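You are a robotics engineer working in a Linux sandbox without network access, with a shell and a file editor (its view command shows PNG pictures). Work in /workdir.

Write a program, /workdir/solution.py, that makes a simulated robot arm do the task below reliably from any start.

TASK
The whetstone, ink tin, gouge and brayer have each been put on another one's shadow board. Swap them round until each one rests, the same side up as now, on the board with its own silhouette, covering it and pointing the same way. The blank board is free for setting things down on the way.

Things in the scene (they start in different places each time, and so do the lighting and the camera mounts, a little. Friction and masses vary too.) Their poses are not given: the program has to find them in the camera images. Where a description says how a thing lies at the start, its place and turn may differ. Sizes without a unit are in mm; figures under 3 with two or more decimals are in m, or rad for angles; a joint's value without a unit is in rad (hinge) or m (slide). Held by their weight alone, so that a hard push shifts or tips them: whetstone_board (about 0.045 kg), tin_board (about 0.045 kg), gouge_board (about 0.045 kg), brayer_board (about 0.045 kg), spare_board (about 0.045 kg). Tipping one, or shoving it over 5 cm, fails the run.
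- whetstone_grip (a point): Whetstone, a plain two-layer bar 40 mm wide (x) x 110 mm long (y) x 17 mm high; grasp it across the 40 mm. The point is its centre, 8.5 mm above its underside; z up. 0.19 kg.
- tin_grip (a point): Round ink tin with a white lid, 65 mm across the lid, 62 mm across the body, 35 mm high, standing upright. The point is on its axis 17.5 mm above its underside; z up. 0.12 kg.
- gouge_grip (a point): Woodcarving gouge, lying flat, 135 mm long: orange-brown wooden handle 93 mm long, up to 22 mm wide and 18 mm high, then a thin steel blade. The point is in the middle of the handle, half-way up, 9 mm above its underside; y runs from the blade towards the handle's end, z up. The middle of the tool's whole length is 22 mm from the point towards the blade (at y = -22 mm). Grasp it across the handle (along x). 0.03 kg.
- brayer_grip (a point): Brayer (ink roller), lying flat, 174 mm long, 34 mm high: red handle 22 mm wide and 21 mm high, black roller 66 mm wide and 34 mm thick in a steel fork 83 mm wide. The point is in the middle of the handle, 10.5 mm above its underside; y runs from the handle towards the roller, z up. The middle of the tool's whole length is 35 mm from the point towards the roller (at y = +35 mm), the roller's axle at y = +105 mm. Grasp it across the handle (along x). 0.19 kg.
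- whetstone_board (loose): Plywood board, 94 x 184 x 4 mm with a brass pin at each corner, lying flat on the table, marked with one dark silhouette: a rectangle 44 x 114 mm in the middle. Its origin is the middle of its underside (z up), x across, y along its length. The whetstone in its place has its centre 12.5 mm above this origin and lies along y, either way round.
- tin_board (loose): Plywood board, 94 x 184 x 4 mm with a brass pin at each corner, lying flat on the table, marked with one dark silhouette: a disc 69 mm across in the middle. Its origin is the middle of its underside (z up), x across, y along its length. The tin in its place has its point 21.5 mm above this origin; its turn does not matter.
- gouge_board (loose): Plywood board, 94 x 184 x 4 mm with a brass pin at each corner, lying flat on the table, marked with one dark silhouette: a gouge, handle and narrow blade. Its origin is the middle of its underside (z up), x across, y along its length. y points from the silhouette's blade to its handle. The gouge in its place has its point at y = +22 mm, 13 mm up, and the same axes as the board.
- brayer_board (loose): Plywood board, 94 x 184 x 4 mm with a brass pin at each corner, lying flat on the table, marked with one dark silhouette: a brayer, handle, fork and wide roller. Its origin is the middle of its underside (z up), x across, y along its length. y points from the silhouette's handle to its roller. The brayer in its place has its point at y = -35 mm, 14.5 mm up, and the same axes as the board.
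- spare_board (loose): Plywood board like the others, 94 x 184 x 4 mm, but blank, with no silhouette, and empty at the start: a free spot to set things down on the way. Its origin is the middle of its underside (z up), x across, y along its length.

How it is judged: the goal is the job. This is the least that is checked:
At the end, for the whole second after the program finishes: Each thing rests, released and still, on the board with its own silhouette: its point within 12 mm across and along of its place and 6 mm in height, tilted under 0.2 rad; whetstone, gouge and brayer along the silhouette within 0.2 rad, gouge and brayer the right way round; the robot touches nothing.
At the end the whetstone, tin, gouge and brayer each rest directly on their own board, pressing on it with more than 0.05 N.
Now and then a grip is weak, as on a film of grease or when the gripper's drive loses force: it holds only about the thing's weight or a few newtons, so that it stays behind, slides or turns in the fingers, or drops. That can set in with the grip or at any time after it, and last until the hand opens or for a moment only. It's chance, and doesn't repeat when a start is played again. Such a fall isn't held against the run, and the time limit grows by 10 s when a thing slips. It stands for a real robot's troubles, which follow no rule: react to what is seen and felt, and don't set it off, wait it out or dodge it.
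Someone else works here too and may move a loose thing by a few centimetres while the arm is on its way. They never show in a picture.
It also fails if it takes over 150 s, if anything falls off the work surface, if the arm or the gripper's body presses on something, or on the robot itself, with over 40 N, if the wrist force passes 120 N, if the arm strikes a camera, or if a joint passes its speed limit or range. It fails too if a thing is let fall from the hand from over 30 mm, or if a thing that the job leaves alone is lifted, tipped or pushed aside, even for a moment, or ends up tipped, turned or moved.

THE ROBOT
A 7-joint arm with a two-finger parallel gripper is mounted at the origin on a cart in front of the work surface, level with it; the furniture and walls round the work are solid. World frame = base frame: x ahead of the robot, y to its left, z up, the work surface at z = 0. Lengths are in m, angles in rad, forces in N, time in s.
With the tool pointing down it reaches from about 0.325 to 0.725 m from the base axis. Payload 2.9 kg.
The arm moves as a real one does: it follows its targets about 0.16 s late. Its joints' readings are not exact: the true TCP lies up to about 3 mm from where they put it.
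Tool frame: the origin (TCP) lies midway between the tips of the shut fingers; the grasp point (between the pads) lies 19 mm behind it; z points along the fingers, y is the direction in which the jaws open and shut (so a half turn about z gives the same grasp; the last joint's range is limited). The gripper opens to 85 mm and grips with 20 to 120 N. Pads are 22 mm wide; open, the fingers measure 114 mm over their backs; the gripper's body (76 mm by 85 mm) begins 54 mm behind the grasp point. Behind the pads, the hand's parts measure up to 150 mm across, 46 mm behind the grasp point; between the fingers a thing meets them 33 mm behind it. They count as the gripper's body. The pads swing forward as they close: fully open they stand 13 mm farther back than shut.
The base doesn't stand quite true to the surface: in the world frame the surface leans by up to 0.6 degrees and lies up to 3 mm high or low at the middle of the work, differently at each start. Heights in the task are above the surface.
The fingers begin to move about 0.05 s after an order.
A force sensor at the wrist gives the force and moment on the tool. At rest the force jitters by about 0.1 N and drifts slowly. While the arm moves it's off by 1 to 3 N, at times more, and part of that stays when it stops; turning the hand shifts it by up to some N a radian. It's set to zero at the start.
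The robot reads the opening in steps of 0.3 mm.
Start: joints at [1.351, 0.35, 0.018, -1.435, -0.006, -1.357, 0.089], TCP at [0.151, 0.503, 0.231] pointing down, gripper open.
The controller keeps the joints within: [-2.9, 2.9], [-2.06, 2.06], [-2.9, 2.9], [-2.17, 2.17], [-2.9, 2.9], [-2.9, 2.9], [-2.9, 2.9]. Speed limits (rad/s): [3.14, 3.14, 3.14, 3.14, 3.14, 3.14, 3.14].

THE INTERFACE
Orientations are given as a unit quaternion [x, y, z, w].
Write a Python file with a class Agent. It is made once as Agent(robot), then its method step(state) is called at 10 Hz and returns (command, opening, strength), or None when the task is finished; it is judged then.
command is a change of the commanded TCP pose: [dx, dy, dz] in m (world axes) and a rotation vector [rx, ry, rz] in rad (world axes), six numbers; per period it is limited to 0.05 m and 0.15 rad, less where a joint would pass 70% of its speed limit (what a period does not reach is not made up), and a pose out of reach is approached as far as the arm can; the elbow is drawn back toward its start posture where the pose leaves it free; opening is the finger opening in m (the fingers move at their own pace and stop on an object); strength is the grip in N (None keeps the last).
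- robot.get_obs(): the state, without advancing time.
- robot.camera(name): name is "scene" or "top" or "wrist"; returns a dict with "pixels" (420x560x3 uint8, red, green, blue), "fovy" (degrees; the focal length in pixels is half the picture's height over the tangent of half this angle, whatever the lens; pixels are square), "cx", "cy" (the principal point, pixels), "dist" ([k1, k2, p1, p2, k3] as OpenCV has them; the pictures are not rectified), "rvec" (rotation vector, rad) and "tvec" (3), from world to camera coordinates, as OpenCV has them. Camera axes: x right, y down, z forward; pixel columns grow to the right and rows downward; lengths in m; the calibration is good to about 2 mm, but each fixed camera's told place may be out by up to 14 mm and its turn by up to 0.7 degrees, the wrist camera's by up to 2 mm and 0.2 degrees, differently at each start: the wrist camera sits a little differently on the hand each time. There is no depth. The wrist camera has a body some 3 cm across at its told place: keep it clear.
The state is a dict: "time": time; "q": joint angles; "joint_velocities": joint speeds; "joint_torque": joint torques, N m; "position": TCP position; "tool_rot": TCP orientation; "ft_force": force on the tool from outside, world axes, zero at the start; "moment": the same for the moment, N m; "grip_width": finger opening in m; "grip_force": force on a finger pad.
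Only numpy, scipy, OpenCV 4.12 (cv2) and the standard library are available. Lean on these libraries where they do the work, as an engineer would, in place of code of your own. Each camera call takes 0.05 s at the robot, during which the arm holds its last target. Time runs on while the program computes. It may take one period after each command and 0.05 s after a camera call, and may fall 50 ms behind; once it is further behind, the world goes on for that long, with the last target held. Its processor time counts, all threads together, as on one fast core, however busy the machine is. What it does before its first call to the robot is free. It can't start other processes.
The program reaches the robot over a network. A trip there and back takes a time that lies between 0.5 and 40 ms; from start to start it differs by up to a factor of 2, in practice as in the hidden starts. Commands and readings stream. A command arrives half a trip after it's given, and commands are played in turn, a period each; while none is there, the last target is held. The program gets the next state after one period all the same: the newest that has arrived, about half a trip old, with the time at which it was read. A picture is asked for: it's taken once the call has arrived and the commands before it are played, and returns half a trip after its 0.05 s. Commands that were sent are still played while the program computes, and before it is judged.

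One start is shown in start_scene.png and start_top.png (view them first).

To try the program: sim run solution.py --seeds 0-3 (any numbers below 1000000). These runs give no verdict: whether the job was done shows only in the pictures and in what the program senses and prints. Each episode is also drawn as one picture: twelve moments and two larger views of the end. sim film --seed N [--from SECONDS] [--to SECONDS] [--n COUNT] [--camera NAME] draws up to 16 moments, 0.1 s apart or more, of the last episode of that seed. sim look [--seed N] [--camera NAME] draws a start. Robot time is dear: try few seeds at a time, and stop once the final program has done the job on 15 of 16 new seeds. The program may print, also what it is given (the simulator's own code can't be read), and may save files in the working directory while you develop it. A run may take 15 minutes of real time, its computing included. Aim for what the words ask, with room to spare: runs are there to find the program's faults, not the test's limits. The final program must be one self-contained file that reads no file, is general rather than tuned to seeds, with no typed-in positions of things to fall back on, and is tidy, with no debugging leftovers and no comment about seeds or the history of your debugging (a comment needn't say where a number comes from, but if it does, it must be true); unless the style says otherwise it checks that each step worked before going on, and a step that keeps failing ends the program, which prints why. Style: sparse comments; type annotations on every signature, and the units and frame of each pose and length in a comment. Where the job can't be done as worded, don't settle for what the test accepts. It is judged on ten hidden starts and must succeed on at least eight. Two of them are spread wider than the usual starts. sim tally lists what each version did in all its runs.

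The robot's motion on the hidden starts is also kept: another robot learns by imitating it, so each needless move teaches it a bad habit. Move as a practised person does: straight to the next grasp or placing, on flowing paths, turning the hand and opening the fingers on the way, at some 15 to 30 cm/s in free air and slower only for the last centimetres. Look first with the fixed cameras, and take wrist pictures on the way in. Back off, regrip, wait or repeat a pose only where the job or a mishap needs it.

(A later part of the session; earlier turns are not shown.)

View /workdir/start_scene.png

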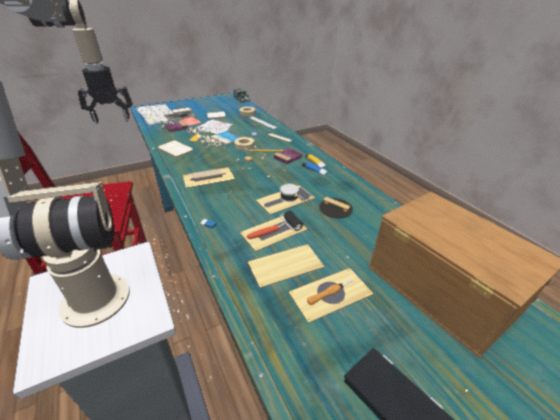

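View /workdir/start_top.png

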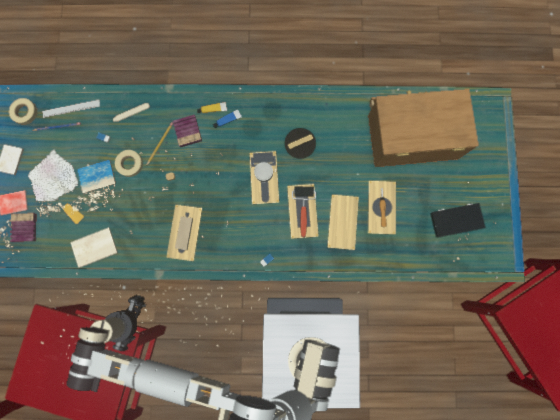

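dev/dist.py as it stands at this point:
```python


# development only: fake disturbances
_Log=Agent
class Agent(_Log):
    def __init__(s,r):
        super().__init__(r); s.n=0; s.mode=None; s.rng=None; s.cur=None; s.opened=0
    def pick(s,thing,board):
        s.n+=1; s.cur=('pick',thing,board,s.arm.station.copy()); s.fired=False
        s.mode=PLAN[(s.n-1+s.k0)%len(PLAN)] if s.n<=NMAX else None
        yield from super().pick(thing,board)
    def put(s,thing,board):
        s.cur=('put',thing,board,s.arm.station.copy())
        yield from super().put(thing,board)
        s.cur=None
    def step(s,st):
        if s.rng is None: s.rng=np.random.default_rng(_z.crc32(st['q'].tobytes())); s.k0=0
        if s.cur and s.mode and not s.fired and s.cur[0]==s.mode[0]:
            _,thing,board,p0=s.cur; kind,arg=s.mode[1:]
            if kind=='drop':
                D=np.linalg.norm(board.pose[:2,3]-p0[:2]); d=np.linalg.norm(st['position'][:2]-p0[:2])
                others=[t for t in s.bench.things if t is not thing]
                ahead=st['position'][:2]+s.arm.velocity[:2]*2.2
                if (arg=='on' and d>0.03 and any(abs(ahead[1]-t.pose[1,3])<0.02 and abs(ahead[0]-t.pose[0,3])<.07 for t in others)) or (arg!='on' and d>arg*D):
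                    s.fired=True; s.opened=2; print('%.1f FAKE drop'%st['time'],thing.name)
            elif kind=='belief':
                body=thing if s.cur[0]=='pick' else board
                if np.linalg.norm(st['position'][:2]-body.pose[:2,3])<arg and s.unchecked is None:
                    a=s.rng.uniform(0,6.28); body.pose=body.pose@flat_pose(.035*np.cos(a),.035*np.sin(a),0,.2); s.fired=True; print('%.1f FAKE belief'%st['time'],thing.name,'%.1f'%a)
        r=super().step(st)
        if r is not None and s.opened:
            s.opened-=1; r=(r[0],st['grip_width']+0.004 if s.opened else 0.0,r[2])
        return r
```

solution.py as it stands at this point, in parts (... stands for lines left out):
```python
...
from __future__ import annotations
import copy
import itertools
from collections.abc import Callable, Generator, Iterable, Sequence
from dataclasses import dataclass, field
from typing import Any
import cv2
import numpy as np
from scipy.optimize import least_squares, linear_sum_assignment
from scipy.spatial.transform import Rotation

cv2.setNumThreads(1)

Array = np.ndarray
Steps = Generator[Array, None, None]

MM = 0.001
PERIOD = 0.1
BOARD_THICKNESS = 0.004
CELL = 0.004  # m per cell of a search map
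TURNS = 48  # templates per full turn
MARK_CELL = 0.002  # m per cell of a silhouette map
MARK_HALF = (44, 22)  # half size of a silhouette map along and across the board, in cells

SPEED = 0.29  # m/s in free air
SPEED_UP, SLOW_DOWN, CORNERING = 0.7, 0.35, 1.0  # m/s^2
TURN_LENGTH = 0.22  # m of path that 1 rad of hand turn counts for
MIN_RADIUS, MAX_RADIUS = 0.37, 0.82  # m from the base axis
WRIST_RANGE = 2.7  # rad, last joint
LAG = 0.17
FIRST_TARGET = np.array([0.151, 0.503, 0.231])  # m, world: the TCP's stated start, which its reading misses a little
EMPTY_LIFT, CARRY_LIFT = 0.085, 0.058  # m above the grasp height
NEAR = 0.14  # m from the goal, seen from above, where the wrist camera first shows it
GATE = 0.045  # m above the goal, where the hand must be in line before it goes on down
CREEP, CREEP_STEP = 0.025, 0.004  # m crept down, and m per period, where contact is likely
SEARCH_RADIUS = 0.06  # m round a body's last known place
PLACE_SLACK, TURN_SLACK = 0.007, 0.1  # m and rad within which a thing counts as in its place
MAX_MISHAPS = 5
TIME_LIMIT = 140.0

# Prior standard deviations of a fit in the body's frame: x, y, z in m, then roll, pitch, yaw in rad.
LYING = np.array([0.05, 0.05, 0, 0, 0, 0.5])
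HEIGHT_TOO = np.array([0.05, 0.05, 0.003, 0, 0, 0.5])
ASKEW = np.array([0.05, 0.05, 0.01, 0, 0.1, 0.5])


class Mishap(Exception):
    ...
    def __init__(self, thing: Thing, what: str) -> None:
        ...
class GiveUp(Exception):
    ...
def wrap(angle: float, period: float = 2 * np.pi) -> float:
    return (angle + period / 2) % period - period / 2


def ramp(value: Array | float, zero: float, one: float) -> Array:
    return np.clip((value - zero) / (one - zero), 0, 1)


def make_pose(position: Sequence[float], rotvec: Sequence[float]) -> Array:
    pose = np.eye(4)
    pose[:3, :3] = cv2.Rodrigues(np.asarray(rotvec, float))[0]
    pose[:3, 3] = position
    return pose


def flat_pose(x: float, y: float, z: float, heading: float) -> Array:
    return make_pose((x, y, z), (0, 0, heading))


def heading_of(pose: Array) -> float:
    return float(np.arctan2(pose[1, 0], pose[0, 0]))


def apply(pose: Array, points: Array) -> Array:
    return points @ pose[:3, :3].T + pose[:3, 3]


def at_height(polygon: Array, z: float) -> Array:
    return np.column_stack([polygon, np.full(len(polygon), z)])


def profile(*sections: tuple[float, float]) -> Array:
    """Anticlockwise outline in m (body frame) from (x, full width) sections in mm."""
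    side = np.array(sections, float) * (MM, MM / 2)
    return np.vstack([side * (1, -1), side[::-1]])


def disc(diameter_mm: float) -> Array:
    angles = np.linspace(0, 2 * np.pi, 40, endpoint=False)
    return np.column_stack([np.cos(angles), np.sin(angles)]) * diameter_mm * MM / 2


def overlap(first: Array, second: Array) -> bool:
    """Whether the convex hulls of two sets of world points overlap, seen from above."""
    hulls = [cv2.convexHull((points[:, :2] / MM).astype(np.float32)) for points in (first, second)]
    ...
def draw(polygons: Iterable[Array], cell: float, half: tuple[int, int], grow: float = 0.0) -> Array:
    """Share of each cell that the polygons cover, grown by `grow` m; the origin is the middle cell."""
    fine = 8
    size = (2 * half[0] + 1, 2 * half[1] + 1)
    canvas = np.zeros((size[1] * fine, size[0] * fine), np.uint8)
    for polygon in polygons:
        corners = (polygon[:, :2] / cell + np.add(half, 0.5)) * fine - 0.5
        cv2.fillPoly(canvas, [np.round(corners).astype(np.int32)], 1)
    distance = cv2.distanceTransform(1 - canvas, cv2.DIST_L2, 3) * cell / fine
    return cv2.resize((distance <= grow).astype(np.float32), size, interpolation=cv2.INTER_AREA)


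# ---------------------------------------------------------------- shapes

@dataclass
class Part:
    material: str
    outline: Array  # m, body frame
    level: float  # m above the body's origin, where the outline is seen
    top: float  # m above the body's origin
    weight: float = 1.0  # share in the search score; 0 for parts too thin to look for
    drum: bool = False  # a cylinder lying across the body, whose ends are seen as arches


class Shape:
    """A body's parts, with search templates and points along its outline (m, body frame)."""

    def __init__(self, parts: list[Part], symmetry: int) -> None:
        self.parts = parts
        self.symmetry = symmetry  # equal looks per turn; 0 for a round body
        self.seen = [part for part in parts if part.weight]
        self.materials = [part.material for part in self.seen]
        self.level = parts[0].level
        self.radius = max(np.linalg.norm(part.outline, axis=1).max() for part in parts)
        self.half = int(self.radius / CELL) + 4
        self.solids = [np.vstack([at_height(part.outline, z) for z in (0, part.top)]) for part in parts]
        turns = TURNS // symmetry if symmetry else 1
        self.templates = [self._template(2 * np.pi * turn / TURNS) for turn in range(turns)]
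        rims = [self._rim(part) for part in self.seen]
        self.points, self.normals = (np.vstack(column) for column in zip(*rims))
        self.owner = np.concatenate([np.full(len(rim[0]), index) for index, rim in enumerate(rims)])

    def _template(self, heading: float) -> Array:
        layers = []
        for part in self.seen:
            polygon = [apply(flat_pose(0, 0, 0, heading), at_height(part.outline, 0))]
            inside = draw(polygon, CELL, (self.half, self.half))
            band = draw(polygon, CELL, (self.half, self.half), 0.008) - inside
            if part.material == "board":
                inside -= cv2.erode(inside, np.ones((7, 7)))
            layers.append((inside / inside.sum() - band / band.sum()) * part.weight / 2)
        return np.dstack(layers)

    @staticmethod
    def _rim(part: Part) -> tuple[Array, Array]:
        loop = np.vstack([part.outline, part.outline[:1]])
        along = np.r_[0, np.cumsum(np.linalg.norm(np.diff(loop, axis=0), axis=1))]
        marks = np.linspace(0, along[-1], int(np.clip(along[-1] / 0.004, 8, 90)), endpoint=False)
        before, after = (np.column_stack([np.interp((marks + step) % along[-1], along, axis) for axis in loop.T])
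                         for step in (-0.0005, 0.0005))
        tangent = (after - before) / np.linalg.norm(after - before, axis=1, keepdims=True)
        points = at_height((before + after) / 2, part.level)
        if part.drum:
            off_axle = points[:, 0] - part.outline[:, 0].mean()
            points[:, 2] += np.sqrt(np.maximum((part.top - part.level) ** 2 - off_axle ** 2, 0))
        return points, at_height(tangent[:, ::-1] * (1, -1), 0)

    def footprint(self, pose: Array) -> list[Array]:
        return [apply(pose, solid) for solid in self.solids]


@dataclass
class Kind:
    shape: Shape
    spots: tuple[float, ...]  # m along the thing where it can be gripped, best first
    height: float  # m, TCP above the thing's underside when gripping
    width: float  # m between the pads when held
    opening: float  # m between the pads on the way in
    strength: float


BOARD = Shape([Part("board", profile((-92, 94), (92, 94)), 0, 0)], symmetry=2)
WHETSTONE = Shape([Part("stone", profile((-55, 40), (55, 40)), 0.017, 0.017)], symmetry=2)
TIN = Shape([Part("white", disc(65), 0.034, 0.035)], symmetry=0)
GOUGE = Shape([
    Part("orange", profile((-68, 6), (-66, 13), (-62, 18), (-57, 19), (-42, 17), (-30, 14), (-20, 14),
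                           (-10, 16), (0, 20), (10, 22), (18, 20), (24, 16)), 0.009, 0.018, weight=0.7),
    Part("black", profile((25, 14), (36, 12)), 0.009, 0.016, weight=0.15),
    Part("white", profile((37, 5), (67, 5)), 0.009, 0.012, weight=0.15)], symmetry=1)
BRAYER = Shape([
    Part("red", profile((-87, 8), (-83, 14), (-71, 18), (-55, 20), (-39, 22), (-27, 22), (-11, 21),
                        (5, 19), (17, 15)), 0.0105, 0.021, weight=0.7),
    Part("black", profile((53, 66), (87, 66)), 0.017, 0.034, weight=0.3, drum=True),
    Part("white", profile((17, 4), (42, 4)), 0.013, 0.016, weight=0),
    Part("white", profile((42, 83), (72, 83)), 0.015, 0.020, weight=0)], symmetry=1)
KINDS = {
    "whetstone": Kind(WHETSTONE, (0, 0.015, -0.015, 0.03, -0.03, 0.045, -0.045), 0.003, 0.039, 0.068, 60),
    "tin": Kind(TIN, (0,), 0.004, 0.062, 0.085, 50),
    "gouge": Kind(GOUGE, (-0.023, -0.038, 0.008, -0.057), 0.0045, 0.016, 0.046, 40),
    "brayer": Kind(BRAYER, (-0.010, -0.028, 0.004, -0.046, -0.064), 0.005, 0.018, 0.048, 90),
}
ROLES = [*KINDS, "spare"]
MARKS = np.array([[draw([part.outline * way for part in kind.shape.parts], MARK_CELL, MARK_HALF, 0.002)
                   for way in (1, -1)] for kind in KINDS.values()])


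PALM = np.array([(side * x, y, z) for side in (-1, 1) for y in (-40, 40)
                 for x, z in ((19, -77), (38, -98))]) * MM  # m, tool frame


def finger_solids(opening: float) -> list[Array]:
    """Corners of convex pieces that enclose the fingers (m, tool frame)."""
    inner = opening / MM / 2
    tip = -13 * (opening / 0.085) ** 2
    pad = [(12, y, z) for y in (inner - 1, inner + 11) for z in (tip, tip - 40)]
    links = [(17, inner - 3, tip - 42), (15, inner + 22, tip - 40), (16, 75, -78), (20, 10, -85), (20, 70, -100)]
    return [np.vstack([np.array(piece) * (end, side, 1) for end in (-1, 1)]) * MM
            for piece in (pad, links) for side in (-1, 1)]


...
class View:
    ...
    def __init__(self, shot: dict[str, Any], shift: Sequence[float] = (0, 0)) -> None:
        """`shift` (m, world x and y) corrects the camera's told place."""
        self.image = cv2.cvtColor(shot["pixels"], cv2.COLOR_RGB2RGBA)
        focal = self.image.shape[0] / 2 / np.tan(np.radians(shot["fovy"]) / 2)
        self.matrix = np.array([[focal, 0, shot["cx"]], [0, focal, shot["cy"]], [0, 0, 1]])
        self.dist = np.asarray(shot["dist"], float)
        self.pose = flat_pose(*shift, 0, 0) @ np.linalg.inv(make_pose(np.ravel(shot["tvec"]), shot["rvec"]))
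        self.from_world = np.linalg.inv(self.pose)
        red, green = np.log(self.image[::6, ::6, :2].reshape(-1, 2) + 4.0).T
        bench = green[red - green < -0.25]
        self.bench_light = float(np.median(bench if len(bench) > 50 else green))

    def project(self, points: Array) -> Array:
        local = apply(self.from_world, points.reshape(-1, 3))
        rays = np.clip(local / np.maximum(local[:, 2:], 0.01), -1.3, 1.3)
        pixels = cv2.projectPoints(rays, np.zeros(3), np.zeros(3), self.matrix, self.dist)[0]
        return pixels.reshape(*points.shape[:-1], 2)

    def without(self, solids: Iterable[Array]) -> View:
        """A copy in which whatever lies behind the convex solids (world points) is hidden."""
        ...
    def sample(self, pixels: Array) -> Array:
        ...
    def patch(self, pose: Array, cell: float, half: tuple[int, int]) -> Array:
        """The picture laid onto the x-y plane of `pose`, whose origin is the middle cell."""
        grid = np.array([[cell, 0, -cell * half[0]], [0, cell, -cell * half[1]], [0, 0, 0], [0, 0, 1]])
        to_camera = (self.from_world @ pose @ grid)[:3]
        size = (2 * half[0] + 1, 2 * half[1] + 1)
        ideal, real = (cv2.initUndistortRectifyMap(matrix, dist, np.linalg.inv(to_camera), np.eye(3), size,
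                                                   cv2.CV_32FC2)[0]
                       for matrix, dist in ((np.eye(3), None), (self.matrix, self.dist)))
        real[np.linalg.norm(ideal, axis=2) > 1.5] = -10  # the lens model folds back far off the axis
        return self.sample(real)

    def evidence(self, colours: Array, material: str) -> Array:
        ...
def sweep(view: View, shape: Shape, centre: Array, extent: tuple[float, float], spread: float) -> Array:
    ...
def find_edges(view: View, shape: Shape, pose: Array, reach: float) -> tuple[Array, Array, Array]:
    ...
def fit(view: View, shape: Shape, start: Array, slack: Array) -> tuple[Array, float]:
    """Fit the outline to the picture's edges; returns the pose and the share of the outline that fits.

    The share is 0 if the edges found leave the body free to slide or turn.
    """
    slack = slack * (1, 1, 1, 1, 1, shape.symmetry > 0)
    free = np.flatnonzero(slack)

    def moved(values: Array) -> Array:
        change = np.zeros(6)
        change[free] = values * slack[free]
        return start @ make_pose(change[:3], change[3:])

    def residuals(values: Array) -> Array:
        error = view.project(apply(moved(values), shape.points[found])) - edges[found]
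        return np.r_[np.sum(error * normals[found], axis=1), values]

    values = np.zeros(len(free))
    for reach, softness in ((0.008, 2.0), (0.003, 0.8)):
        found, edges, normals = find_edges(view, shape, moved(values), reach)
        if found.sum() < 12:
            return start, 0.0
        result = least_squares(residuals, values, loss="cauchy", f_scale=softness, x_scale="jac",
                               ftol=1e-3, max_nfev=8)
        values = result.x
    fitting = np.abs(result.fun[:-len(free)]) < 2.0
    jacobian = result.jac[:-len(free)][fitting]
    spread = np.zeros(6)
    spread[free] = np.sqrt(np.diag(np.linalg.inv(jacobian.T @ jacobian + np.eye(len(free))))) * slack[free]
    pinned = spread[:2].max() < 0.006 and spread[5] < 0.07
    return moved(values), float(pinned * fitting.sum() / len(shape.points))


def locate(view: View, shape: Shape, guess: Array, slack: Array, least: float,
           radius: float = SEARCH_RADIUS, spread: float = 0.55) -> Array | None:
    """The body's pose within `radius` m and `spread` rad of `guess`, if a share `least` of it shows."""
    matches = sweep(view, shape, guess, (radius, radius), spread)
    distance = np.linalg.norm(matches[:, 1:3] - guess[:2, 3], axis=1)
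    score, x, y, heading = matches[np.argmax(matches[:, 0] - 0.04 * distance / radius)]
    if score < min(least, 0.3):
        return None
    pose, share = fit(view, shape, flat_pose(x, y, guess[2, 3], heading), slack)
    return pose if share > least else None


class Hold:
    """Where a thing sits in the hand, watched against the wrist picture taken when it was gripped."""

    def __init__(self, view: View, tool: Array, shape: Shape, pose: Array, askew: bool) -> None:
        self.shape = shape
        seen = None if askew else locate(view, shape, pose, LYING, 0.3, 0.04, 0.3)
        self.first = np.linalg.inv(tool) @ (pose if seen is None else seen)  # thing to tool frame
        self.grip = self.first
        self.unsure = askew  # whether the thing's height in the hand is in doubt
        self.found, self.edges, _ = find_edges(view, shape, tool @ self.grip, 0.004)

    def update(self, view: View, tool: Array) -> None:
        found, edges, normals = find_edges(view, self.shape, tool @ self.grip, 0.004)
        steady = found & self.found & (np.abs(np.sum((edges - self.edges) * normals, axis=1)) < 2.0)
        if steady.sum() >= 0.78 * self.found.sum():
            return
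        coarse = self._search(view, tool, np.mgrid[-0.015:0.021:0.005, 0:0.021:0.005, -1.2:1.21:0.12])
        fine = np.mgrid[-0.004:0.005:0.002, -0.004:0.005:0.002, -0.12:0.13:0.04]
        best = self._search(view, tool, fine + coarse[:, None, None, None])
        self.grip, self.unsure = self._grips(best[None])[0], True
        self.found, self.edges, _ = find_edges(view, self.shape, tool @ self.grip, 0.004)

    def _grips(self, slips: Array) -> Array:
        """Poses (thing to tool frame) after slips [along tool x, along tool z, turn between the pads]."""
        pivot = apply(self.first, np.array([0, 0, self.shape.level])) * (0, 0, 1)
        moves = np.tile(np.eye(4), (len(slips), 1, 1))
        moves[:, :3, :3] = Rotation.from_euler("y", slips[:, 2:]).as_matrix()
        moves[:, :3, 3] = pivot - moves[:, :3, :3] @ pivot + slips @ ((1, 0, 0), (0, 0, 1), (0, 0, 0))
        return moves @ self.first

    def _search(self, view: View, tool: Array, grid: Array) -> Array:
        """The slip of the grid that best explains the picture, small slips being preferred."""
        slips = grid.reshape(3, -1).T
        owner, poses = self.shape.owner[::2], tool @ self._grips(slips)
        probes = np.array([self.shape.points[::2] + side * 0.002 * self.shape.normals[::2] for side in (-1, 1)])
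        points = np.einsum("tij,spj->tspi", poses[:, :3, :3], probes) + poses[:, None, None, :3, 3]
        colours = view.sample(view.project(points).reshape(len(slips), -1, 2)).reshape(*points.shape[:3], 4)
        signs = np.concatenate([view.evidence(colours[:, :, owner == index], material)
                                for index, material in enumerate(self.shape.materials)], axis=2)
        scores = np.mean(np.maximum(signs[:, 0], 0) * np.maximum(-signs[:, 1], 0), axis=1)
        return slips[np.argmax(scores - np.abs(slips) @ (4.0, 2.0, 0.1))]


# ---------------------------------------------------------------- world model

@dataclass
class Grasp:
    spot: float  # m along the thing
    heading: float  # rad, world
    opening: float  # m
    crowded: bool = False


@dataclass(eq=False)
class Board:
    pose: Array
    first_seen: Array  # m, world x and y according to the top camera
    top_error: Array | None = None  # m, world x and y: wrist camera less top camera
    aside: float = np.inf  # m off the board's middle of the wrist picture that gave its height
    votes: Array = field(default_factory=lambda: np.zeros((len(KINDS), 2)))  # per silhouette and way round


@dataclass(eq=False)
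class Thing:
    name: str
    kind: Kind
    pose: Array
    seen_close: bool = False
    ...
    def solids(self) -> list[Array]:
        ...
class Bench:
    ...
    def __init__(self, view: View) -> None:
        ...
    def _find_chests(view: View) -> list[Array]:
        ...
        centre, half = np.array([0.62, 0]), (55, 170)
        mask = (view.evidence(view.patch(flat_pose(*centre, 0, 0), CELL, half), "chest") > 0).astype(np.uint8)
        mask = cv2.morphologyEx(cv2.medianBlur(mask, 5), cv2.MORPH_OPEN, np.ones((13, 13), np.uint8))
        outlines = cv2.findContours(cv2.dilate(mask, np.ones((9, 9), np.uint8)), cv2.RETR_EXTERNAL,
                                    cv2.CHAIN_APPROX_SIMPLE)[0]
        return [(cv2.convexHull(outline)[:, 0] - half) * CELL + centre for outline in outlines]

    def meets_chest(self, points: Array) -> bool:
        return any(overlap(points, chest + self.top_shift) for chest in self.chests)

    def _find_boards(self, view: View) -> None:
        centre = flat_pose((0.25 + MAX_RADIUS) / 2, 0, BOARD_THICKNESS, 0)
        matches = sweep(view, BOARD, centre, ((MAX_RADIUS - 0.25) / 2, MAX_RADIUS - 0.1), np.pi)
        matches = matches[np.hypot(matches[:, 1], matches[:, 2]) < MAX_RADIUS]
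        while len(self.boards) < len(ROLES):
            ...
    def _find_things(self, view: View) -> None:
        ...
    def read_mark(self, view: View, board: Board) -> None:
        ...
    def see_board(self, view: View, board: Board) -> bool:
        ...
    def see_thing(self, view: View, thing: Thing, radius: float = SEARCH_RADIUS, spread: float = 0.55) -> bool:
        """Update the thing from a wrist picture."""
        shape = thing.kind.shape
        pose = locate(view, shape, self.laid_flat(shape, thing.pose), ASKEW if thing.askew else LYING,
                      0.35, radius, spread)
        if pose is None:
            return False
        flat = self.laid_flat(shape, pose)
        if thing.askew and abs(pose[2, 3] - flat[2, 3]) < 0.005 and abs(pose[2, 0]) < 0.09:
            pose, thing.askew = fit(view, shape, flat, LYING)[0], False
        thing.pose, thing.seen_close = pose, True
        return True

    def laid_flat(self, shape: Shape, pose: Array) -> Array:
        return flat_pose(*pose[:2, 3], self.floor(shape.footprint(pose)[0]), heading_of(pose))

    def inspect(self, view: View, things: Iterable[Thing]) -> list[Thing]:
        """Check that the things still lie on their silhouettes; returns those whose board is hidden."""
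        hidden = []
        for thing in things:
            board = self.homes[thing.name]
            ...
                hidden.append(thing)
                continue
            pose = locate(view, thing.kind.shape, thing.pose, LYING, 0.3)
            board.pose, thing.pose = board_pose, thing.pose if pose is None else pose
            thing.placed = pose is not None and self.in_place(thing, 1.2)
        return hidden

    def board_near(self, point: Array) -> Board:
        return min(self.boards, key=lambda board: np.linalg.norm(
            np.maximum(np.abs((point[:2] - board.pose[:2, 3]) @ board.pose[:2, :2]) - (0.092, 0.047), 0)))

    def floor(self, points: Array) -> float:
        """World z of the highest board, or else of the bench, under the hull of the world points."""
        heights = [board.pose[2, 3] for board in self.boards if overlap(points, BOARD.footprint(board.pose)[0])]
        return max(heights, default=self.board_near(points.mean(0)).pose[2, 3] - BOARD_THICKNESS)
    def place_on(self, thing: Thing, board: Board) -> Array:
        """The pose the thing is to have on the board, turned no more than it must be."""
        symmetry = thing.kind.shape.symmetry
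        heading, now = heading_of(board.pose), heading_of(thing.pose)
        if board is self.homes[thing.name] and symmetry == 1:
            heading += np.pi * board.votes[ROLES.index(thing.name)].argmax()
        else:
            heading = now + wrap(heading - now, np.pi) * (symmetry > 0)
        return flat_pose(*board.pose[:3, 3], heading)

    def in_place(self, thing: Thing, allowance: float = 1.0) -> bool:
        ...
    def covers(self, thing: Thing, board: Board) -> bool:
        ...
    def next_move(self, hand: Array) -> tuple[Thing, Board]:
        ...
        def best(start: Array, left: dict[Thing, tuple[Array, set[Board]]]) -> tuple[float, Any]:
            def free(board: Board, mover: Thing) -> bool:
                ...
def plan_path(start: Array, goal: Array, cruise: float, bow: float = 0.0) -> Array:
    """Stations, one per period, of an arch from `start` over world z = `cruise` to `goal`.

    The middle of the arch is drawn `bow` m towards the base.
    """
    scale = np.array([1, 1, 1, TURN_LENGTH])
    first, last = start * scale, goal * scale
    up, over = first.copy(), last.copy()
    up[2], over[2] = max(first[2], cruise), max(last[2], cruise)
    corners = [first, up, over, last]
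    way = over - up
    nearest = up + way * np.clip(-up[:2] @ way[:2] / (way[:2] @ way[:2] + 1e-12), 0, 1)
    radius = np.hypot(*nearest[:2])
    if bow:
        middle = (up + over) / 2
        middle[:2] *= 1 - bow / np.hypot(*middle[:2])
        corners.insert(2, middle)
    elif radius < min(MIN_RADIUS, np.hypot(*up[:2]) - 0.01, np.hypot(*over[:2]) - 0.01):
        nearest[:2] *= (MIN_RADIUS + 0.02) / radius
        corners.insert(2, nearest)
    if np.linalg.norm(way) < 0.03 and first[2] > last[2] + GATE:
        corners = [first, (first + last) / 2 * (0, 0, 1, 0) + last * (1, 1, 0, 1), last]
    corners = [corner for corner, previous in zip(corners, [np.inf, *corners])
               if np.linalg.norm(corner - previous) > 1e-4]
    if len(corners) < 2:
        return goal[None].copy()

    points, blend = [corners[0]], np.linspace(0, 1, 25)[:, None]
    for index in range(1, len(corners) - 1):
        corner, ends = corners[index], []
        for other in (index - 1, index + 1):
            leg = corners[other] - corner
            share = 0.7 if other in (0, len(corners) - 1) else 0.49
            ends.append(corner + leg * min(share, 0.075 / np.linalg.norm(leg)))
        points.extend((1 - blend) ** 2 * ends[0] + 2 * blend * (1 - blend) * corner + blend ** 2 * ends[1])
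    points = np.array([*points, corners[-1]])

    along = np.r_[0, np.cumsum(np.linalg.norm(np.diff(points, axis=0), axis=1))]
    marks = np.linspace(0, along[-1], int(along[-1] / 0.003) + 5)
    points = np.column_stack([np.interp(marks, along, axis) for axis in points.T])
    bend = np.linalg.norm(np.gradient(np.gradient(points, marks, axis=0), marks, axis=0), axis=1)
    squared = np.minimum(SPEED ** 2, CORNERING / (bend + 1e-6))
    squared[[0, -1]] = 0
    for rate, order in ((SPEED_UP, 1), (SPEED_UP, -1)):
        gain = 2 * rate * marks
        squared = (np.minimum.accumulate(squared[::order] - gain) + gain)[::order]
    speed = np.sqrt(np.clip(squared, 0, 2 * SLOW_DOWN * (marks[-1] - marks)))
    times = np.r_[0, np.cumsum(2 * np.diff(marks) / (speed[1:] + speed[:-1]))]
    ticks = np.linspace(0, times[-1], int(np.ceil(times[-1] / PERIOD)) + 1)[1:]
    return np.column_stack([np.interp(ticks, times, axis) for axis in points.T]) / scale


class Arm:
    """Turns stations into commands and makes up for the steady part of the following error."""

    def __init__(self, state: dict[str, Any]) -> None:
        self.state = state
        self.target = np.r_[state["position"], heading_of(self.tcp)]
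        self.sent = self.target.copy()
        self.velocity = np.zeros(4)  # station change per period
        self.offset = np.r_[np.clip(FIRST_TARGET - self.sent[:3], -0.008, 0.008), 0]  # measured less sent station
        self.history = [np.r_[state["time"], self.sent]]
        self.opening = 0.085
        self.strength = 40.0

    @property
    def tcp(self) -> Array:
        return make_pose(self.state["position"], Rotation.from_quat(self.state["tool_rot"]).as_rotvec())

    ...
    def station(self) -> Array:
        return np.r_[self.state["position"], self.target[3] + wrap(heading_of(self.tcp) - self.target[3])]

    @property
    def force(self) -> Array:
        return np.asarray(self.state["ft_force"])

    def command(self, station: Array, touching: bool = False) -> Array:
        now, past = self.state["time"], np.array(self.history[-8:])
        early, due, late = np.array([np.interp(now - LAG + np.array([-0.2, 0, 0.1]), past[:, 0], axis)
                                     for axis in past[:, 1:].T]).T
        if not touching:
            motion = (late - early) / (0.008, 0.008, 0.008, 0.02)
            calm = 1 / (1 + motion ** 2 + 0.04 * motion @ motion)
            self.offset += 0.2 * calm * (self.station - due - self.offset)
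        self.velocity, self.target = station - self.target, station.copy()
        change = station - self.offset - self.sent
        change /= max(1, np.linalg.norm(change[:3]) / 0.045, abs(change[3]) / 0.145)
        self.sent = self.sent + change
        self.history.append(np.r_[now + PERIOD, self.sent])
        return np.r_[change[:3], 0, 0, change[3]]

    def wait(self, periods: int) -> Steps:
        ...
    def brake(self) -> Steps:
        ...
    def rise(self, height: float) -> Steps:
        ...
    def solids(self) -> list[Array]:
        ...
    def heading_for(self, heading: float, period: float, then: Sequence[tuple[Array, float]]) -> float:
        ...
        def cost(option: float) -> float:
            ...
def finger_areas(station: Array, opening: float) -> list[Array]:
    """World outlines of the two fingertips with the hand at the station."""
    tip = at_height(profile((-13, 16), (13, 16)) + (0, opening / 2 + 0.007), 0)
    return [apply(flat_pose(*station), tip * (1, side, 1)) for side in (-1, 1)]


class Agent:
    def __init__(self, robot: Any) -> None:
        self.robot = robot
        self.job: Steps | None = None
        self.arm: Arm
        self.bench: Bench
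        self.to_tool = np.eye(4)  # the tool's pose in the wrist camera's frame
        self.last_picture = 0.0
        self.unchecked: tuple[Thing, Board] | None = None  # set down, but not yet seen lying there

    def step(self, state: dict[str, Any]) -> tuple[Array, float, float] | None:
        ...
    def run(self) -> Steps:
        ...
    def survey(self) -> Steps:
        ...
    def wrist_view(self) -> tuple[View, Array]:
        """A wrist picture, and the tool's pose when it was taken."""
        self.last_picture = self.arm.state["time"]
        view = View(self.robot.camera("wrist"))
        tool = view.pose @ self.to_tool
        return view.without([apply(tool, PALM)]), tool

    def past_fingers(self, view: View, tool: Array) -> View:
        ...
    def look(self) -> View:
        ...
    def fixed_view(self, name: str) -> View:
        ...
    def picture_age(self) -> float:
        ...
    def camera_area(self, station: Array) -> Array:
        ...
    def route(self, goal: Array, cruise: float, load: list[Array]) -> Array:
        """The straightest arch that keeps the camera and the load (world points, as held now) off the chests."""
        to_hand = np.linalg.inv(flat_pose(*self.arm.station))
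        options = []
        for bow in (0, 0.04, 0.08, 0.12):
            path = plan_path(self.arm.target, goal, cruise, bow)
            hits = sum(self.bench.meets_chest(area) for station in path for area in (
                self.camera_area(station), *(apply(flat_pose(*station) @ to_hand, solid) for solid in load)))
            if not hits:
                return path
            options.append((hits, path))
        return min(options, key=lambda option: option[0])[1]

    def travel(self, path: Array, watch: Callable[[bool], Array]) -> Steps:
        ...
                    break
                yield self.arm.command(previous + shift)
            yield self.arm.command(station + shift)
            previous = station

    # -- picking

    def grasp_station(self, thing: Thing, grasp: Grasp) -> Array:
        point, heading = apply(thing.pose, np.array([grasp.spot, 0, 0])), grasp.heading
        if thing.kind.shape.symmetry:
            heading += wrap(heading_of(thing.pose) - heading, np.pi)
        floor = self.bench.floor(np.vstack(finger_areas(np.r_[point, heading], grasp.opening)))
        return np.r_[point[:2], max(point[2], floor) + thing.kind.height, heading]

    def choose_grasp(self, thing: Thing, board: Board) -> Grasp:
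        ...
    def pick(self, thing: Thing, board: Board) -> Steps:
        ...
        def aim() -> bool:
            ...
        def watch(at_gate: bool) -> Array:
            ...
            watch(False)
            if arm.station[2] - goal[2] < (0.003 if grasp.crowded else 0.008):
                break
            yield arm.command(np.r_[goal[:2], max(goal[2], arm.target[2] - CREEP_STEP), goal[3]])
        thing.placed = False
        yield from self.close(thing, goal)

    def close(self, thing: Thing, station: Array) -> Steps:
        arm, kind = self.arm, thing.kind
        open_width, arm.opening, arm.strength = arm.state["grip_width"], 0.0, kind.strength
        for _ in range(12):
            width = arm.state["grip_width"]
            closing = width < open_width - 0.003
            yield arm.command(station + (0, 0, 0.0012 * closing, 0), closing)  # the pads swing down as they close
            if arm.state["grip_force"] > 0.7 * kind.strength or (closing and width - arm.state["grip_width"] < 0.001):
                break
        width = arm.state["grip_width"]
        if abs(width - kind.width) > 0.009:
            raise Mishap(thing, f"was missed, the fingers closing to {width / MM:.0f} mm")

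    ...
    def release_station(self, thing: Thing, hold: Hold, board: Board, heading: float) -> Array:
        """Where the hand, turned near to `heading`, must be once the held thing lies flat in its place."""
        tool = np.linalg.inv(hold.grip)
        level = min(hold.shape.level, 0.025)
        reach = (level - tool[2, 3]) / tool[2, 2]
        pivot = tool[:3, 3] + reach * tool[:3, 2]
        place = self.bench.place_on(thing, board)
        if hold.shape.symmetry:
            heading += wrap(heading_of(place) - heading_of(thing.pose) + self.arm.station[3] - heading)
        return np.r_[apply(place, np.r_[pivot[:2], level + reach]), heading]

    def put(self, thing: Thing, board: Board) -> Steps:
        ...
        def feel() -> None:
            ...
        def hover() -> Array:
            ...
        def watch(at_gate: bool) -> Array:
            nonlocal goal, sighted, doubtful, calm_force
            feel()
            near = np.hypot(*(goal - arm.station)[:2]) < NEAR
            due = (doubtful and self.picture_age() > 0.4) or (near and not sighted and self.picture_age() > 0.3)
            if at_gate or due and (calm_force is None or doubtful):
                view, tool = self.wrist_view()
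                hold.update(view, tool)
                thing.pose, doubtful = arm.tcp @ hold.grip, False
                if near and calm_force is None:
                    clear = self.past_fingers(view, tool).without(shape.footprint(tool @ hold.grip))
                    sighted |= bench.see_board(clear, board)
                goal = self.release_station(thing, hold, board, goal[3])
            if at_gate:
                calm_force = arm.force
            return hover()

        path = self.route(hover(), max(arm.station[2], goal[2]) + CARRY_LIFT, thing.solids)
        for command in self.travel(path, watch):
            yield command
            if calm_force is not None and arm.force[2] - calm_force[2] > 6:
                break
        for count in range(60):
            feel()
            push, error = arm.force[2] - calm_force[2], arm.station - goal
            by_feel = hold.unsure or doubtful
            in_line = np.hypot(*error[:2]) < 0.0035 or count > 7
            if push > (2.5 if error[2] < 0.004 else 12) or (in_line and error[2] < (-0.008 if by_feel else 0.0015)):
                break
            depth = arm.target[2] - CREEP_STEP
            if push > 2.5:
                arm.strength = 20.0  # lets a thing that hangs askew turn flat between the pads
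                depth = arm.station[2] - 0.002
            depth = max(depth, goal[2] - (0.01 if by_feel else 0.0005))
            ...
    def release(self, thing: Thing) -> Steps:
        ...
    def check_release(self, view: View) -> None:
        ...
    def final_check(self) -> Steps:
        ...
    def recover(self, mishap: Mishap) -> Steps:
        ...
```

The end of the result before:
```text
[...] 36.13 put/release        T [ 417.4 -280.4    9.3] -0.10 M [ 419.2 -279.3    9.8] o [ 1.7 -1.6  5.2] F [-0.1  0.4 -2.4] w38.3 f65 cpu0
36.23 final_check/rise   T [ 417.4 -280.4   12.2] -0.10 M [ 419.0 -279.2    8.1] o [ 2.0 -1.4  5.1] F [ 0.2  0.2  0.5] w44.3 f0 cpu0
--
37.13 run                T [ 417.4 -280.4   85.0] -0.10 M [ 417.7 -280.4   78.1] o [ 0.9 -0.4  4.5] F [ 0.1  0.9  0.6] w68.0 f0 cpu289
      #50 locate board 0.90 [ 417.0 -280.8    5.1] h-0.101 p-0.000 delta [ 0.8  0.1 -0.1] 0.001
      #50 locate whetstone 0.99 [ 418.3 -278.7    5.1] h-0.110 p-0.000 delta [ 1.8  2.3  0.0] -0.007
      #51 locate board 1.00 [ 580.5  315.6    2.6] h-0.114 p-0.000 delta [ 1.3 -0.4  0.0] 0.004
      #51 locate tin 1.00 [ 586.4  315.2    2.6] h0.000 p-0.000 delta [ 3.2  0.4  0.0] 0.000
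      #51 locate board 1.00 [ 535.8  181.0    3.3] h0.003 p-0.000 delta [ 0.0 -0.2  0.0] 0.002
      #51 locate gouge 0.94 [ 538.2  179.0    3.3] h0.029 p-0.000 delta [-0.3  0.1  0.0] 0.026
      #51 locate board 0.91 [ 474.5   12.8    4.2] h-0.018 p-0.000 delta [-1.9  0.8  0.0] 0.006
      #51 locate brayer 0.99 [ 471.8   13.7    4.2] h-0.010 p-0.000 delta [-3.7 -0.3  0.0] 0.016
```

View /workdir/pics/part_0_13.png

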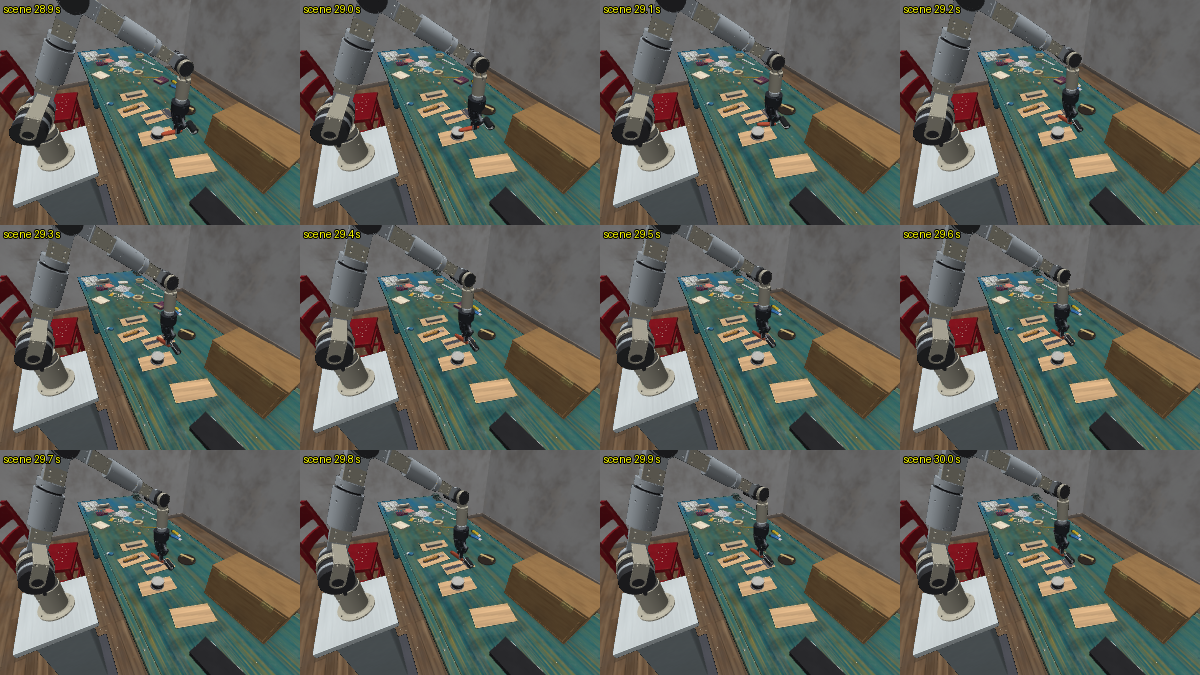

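```bash
cd /workdir && cp solution.py dev/sol_v7.py && python3 - <<'E'
s=open('solution.py').read()
def rep(a,b):
    global s
    assert s.count(a)==1,(s.count(a),a)
    s=s.replace(a,b)
rep('''            if push > (2.5 if error[2] < 0.004 else 12) or (in_line and error[2] < (-0.008 if by_feel else 0.0015)):
                break
            depth = arm.target[2] - CREEP_STEP
            if push > 2.5:
                arm.strength = 20.0  # lets a thing that hangs askew turn flat between the pads
                depth = arm.station[2] - 0.002
''','''            limit = 2.5 if error[2] < 0.004 else np.interp(error[2], (0.004, 0.02), (14, 25))
            if push > limit or (in_line and error[2] < (-0.008 if by_feel else 0.0015)):
                break
            depth = arm.target[2] - CREEP_STEP
            if push > 2.5:  # a thing that hangs askew is pressed until it turns flat between the pads
                depth = max(depth, arm.station[2] - np.interp(error[2], (0.004, 0.02), (0.003, 0.007)))
''')
rep('''    for rate, order in ((SPEED_UP, 1), (SPEED_UP, -1)):
        gain = 2 * rate * marks
        squared''','''    gain = 2 * SPEED_UP * marks
    for order in (1, -1):
        squared''')
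rep("if at_gate or due and (calm_force is None or doubtful):","if at_gate or (due and (calm_force is None or doubtful)):")
rep("PERIOD = 0.1\n","PERIOD = 0.1  # s\n")
rep("BOARD_THICKNESS = 0.004\n","BOARD_THICKNESS = 0.004  # m\n")
rep("LAG = 0.17\n","LAG = 0.17  # s by which the arm trails its target\n")
rep("MAX_MISHAPS = 5\n","MAX_MISHAPS = 5  # per thing\n")
rep("TIME_LIMIT = 140.0\n","TIME_LIMIT = 140.0  # s\n")
rep('''def make_pose(position: Sequence[float], rotvec: Sequence[float]) -> Array:
''','''def make_pose(position: Sequence[float], rotvec: Sequence[float]) -> Array:
    """Pose from a position in m and a rotation vector in rad, both in the parent frame."""
''')
rep('''def flat_pose(x: float, y: float, z: float, heading: float) -> Array:
''','''def flat_pose(x: float, y: float, z: float, heading: float) -> Array:
    """Level pose at x, y, z (m, parent frame), turned by `heading` rad about z."""
''')
rep('''def apply(pose: Array, points: Array) -> Array:
''','''def apply(pose: Array, points: Array) -> Array:
    """Points (m) taken from the pose's own frame to its parent frame."""
''')
rep('''def at_height(polygon: Array, z: float) -> Array:
''','''def at_height(polygon: Array, z: float) -> Array:
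    """The x-y polygon as points `z` m up in the same frame."""
''')
rep('''def disc(diameter_mm: float) -> Array:
''','''def disc(diameter_mm: float) -> Array:
    """Anticlockwise outline in m (body frame) of a circle round the origin."""
''')
rep('''    """Share of each cell that the polygons cover, grown by `grow` m; the origin is the middle cell."""''',
    '''    """Share of each cell (`cell` m wide, the middle one at the origin) under the polygons, grown by `grow` m."""''')
rep('''    def footprint(self, pose: Array) -> list[Array]:
''','''    def footprint(self, pose: Array) -> list[Array]:
        """Corners (m, in the pose's parent frame) of each part of the body."""
''')
rep("    strength: float\n\n\nBOARD","    strength: float  # N\n\n\nBOARD")
rep('''for way in (1, -1)] for kind in KINDS.values()])


PALM''','''for way in (1, -1)] for kind in KINDS.values()])
PALM''')
rep('''    """Corners of convex pieces that enclose the fingers (m, tool frame)."""''','''    """Corners (m, tool frame) of convex pieces that enclose the fingers when `opening` m apart."""''')
rep("np.linalg.inv(make_pose(np.ravel(shot[\"tvec\"]), shot[\"rvec\"]))\n        self.from_world = np.linalg.inv(self.pose)\n",
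    "np.linalg.inv(make_pose(np.ravel(shot[\"tvec\"]), shot[\"rvec\"]))\n        self.from_world = np.linalg.inv(self.pose)  # world to camera; `pose` is camera to world\n")
rep('''    def project(self, points: Array) -> Array:
''','''    def project(self, points: Array) -> Array:
        """Pixels of points (m, world)."""
''')
rep('''"""The picture laid onto the x-y plane of `pose`, whose origin is the middle cell."""''','''"""The picture laid in cells of `cell` m onto the x-y plane of `pose` (to world), round its origin."""''')
rep('''    """Fit the outline to the picture's edges; returns the pose and the share of the outline that fits.
''','''    """Fit the outline to the picture's edges; returns the pose (body to world) and the share of it that fits.
''')
rep('''    """The body's pose within `radius` m''','''    """The body's world pose within `radius` m''')
rep('''pose: Array, askew: bool) -> None:
        self.shape = shape
''','''pose: Array, askew: bool) -> None:
        """`tool` and `pose` are the world poses of the tool and of the thing as last seen."""
        self.shape = shape
''')
rep("        self.grip = self.first\n","        self.grip = self.first  # the same after any slip\n")
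rep('''    def update(self, view: View, tool: Array) -> None:
''','''    def update(self, view: View, tool: Array) -> None:
        """Follow any slip that shows in a picture taken with the tool at the world pose `tool`."""
''')
rep('''after slips [along tool x, along tool z, turn between the pads]''','''after slips [m along tool x, m along tool z, rad between the pads]''')
rep("class Board:\n    pose: Array\n","class Board:\n    pose: Array  # board to world, m\n")
rep("    kind: Kind\n    pose: Array\n","    kind: Kind\n    pose: Array  # thing to world, m\n")
rep('''    def meets_chest(self, points: Array) -> bool:
''','''    def meets_chest(self, points: Array) -> bool:
        """Whether the hull of the points (m, world) reaches over a chest."""
''')
rep('''        """Update the thing from a wrist picture."""''','''        """Update the thing from a wrist picture, looking within `radius` m and `spread` rad of its last pose."""''')
rep('''    def laid_flat(self, shape: Shape, pose: Array) -> Array:
''','''    def laid_flat(self, shape: Shape, pose: Array) -> Array:
        """The world pose, levelled and brought down onto the board or bench under it."""
''')
rep('''    def board_near(self, point: Array) -> Board:
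''','''    def board_near(self, point: Array) -> Board:
        """The board nearest to the point (m, world)."""
''')
rep('''"""The pose the thing is to have on the board''','''"""The world pose the thing is to have on the board''')
rep('''    def command(self, station: Array, touching: bool = False) -> Array:
''','''    def command(self, station: Array, touching: bool = False) -> Array:
        """The pose change (m and rad, world axes) that sends the hand to the station."""
''')
rep("        self.opening = 0.085\n        self.strength = 40.0\n","        self.opening = 0.085  # m\n        self.strength = 40.0  # N\n")
rep('''    def tcp(self) -> Array:
''','''    def tcp(self) -> Array:
        """The measured pose, tool to world."""
''')
rep('''"""World outlines of the two fingertips with the hand at the station."""''','''"""World outlines (m) of the two fingertips, `opening` m apart, with the hand at the station."""''')
rep("        self.last_picture = 0.0\n","        self.last_picture = 0.0  # s\n")
rep('''"""A wrist picture, and the tool's pose when it was taken."""''','''"""A wrist picture, and the tool's world pose when it was taken."""''')
rep('''"""The straightest arch that keeps the camera and the load (world points, as held now) off the chests."""''',
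    '''"""The straightest arch over world z = `cruise` that keeps camera and load (world points) off the chests."""''')
rep('''    def grasp_station(self, thing: Thing, grasp: Grasp) -> Array:
''','''    def grasp_station(self, thing: Thing, grasp: Grasp) -> Array:
        """The station (m and rad, world) at which the fingers are to close."""
''')
rep('''    def close(self, thing: Thing, station: Array) -> Steps:
''','''    def close(self, thing: Thing, station: Array) -> Steps:
        """Close the fingers while the hand settles at the station, and check the width they stop at."""
''')
rep('''"""Where the hand, turned near to `heading`, must be once the held thing lies flat in its place."""''',
    '''"""The station (m and rad, world), turned near to `heading`, at which the held thing lies in its place."""''')
open('solution.py','w').write(s)
d=open('dev/dist.py').read()
d=d.replace("        yield from super().pick(thing,board)","        if thing.name in s.hit: s.mode=None\n        yield from super().pick(thing,board)").replace("s.opened=0\n","s.opened=0; s.hit=set()\n",1).replace("s.fired=True; s.opened=2;","s.fired=True; s.opened=2; s.hit.add(thing.name);")
open('dev/dist.py','w').write(d)
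E
awk 'length>120' solution.py; python3 -m pyflakes solution.py 2>&1 | head; python3 dev/t_top.py 0 48 | tail -12
```

```text
36 0.82s 0.81 (1.00) (1.00) (1.00) (0.87) (0.93) 0.81 (0.99) 0.86 (1.00) 0.59 (0.95) 0.83 (0.94) ['b', 'g', 't', 'w'] [162, 274, 187, 632] 120 
37 0.89s 0.79 (1.00) (1.00) (0.88) (0.98) (1.00) 0.83 (0.97) 0.89 (1.00) 0.70 (0.93) 0.75 (0.97) ['g', 'b', 'w', 't'] [274, 285, 42, 763] 13 
38 0.92s 0.80 (1.00) (1.00) (1.00) (0.96) (0.92) 0.83 (0.93) 0.88 (0.96) 0.68 (0.95) 0.78 (0.97) ['b', 'g', 'w', 't'] [254, 219, 201, 677] 131 
39 1.09s 0.72 (1.00) (1.00) (1.00) (1.00) (0.84) 0.77 (0.99) 0.86 (0.98) 0.72 (0.94) 0.81 (0.93) ['g', 'b', 't', 'w'] [154, 284, 49, 833] 22 
40 0.93s 0.84 (1.00) (1.00) (1.00) (0.94) (0.99) 0.82 (1.00) 0.87 (0.94) 0.53 (0.93) 0.78 (0.94) ['b', 'g', 't', 'w'] [204, 334, 194, 702] 144 
41 0.96s 0.77 (1.00) (1.00) (1.00) (1.00) (0.87) 0.84 (0.97) 0.88 (1.00) 0.60 (0.94) 0.55 (0.58) ['b', 'g', 't', 'w'] [53, 240, 156, 593] 139 
42 0.84s 0.80 (1.00) (1.00) (1.00) (0.93) (0.93) 0.84 (0.97) 0.88 (0.98) 0.70 (0.96) 0.75 (0.97) ['g', 'b', 'w', 't'] [250, 225, 57, 832] 30 
43 0.95s 0.84 (1.00) (1.00) (0.99) (0.98) (0.98) 0.89 (0.97) 0.88 (0.94) 0.73 (0.96) 0.76 (0.96) ['g', 'b', 'w', 't'] [250, 221, 52, 896] 28 
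44 0.88s 0.86 (1.00) (1.00) (1.00) (0.96) (0.97) 0.82 (0.97) 0.84 (0.90) 0.69 (0.93) 0.80 (0.97) ['g', 'b', 'w', 't'] [237, 222, 33, 828] 12 
45 0.83s 0.78 (1.00) (1.00) (1.00) (1.00) (0.88) 0.86 (0.99) 0.87 (1.00) 0.55 (0.89) 0.80 (0.95) ['b', 'g', 't', 'w'] [232, 247, 140, 551] 143 
46 0.91s 0.81 (1.00) (1.00) (1.00) (0.99) (0.96) 0.81 (0.99) 0.86 (0.96) 0.71 (0.96) 0.78 (0.99) ['b', 'g', 'w', 't'] [256, 228, 197, 657] 141 
47 0.96s 0.80 (1.00) (0.86) (1.00) (1.00) (1.00) 0.76 (0.97) 0.89 (0.94) 0.65 (0.96) 0.76 (0.98) ['b', 'g', 'w', 't'] [239, 244, 266, 620] 82
```

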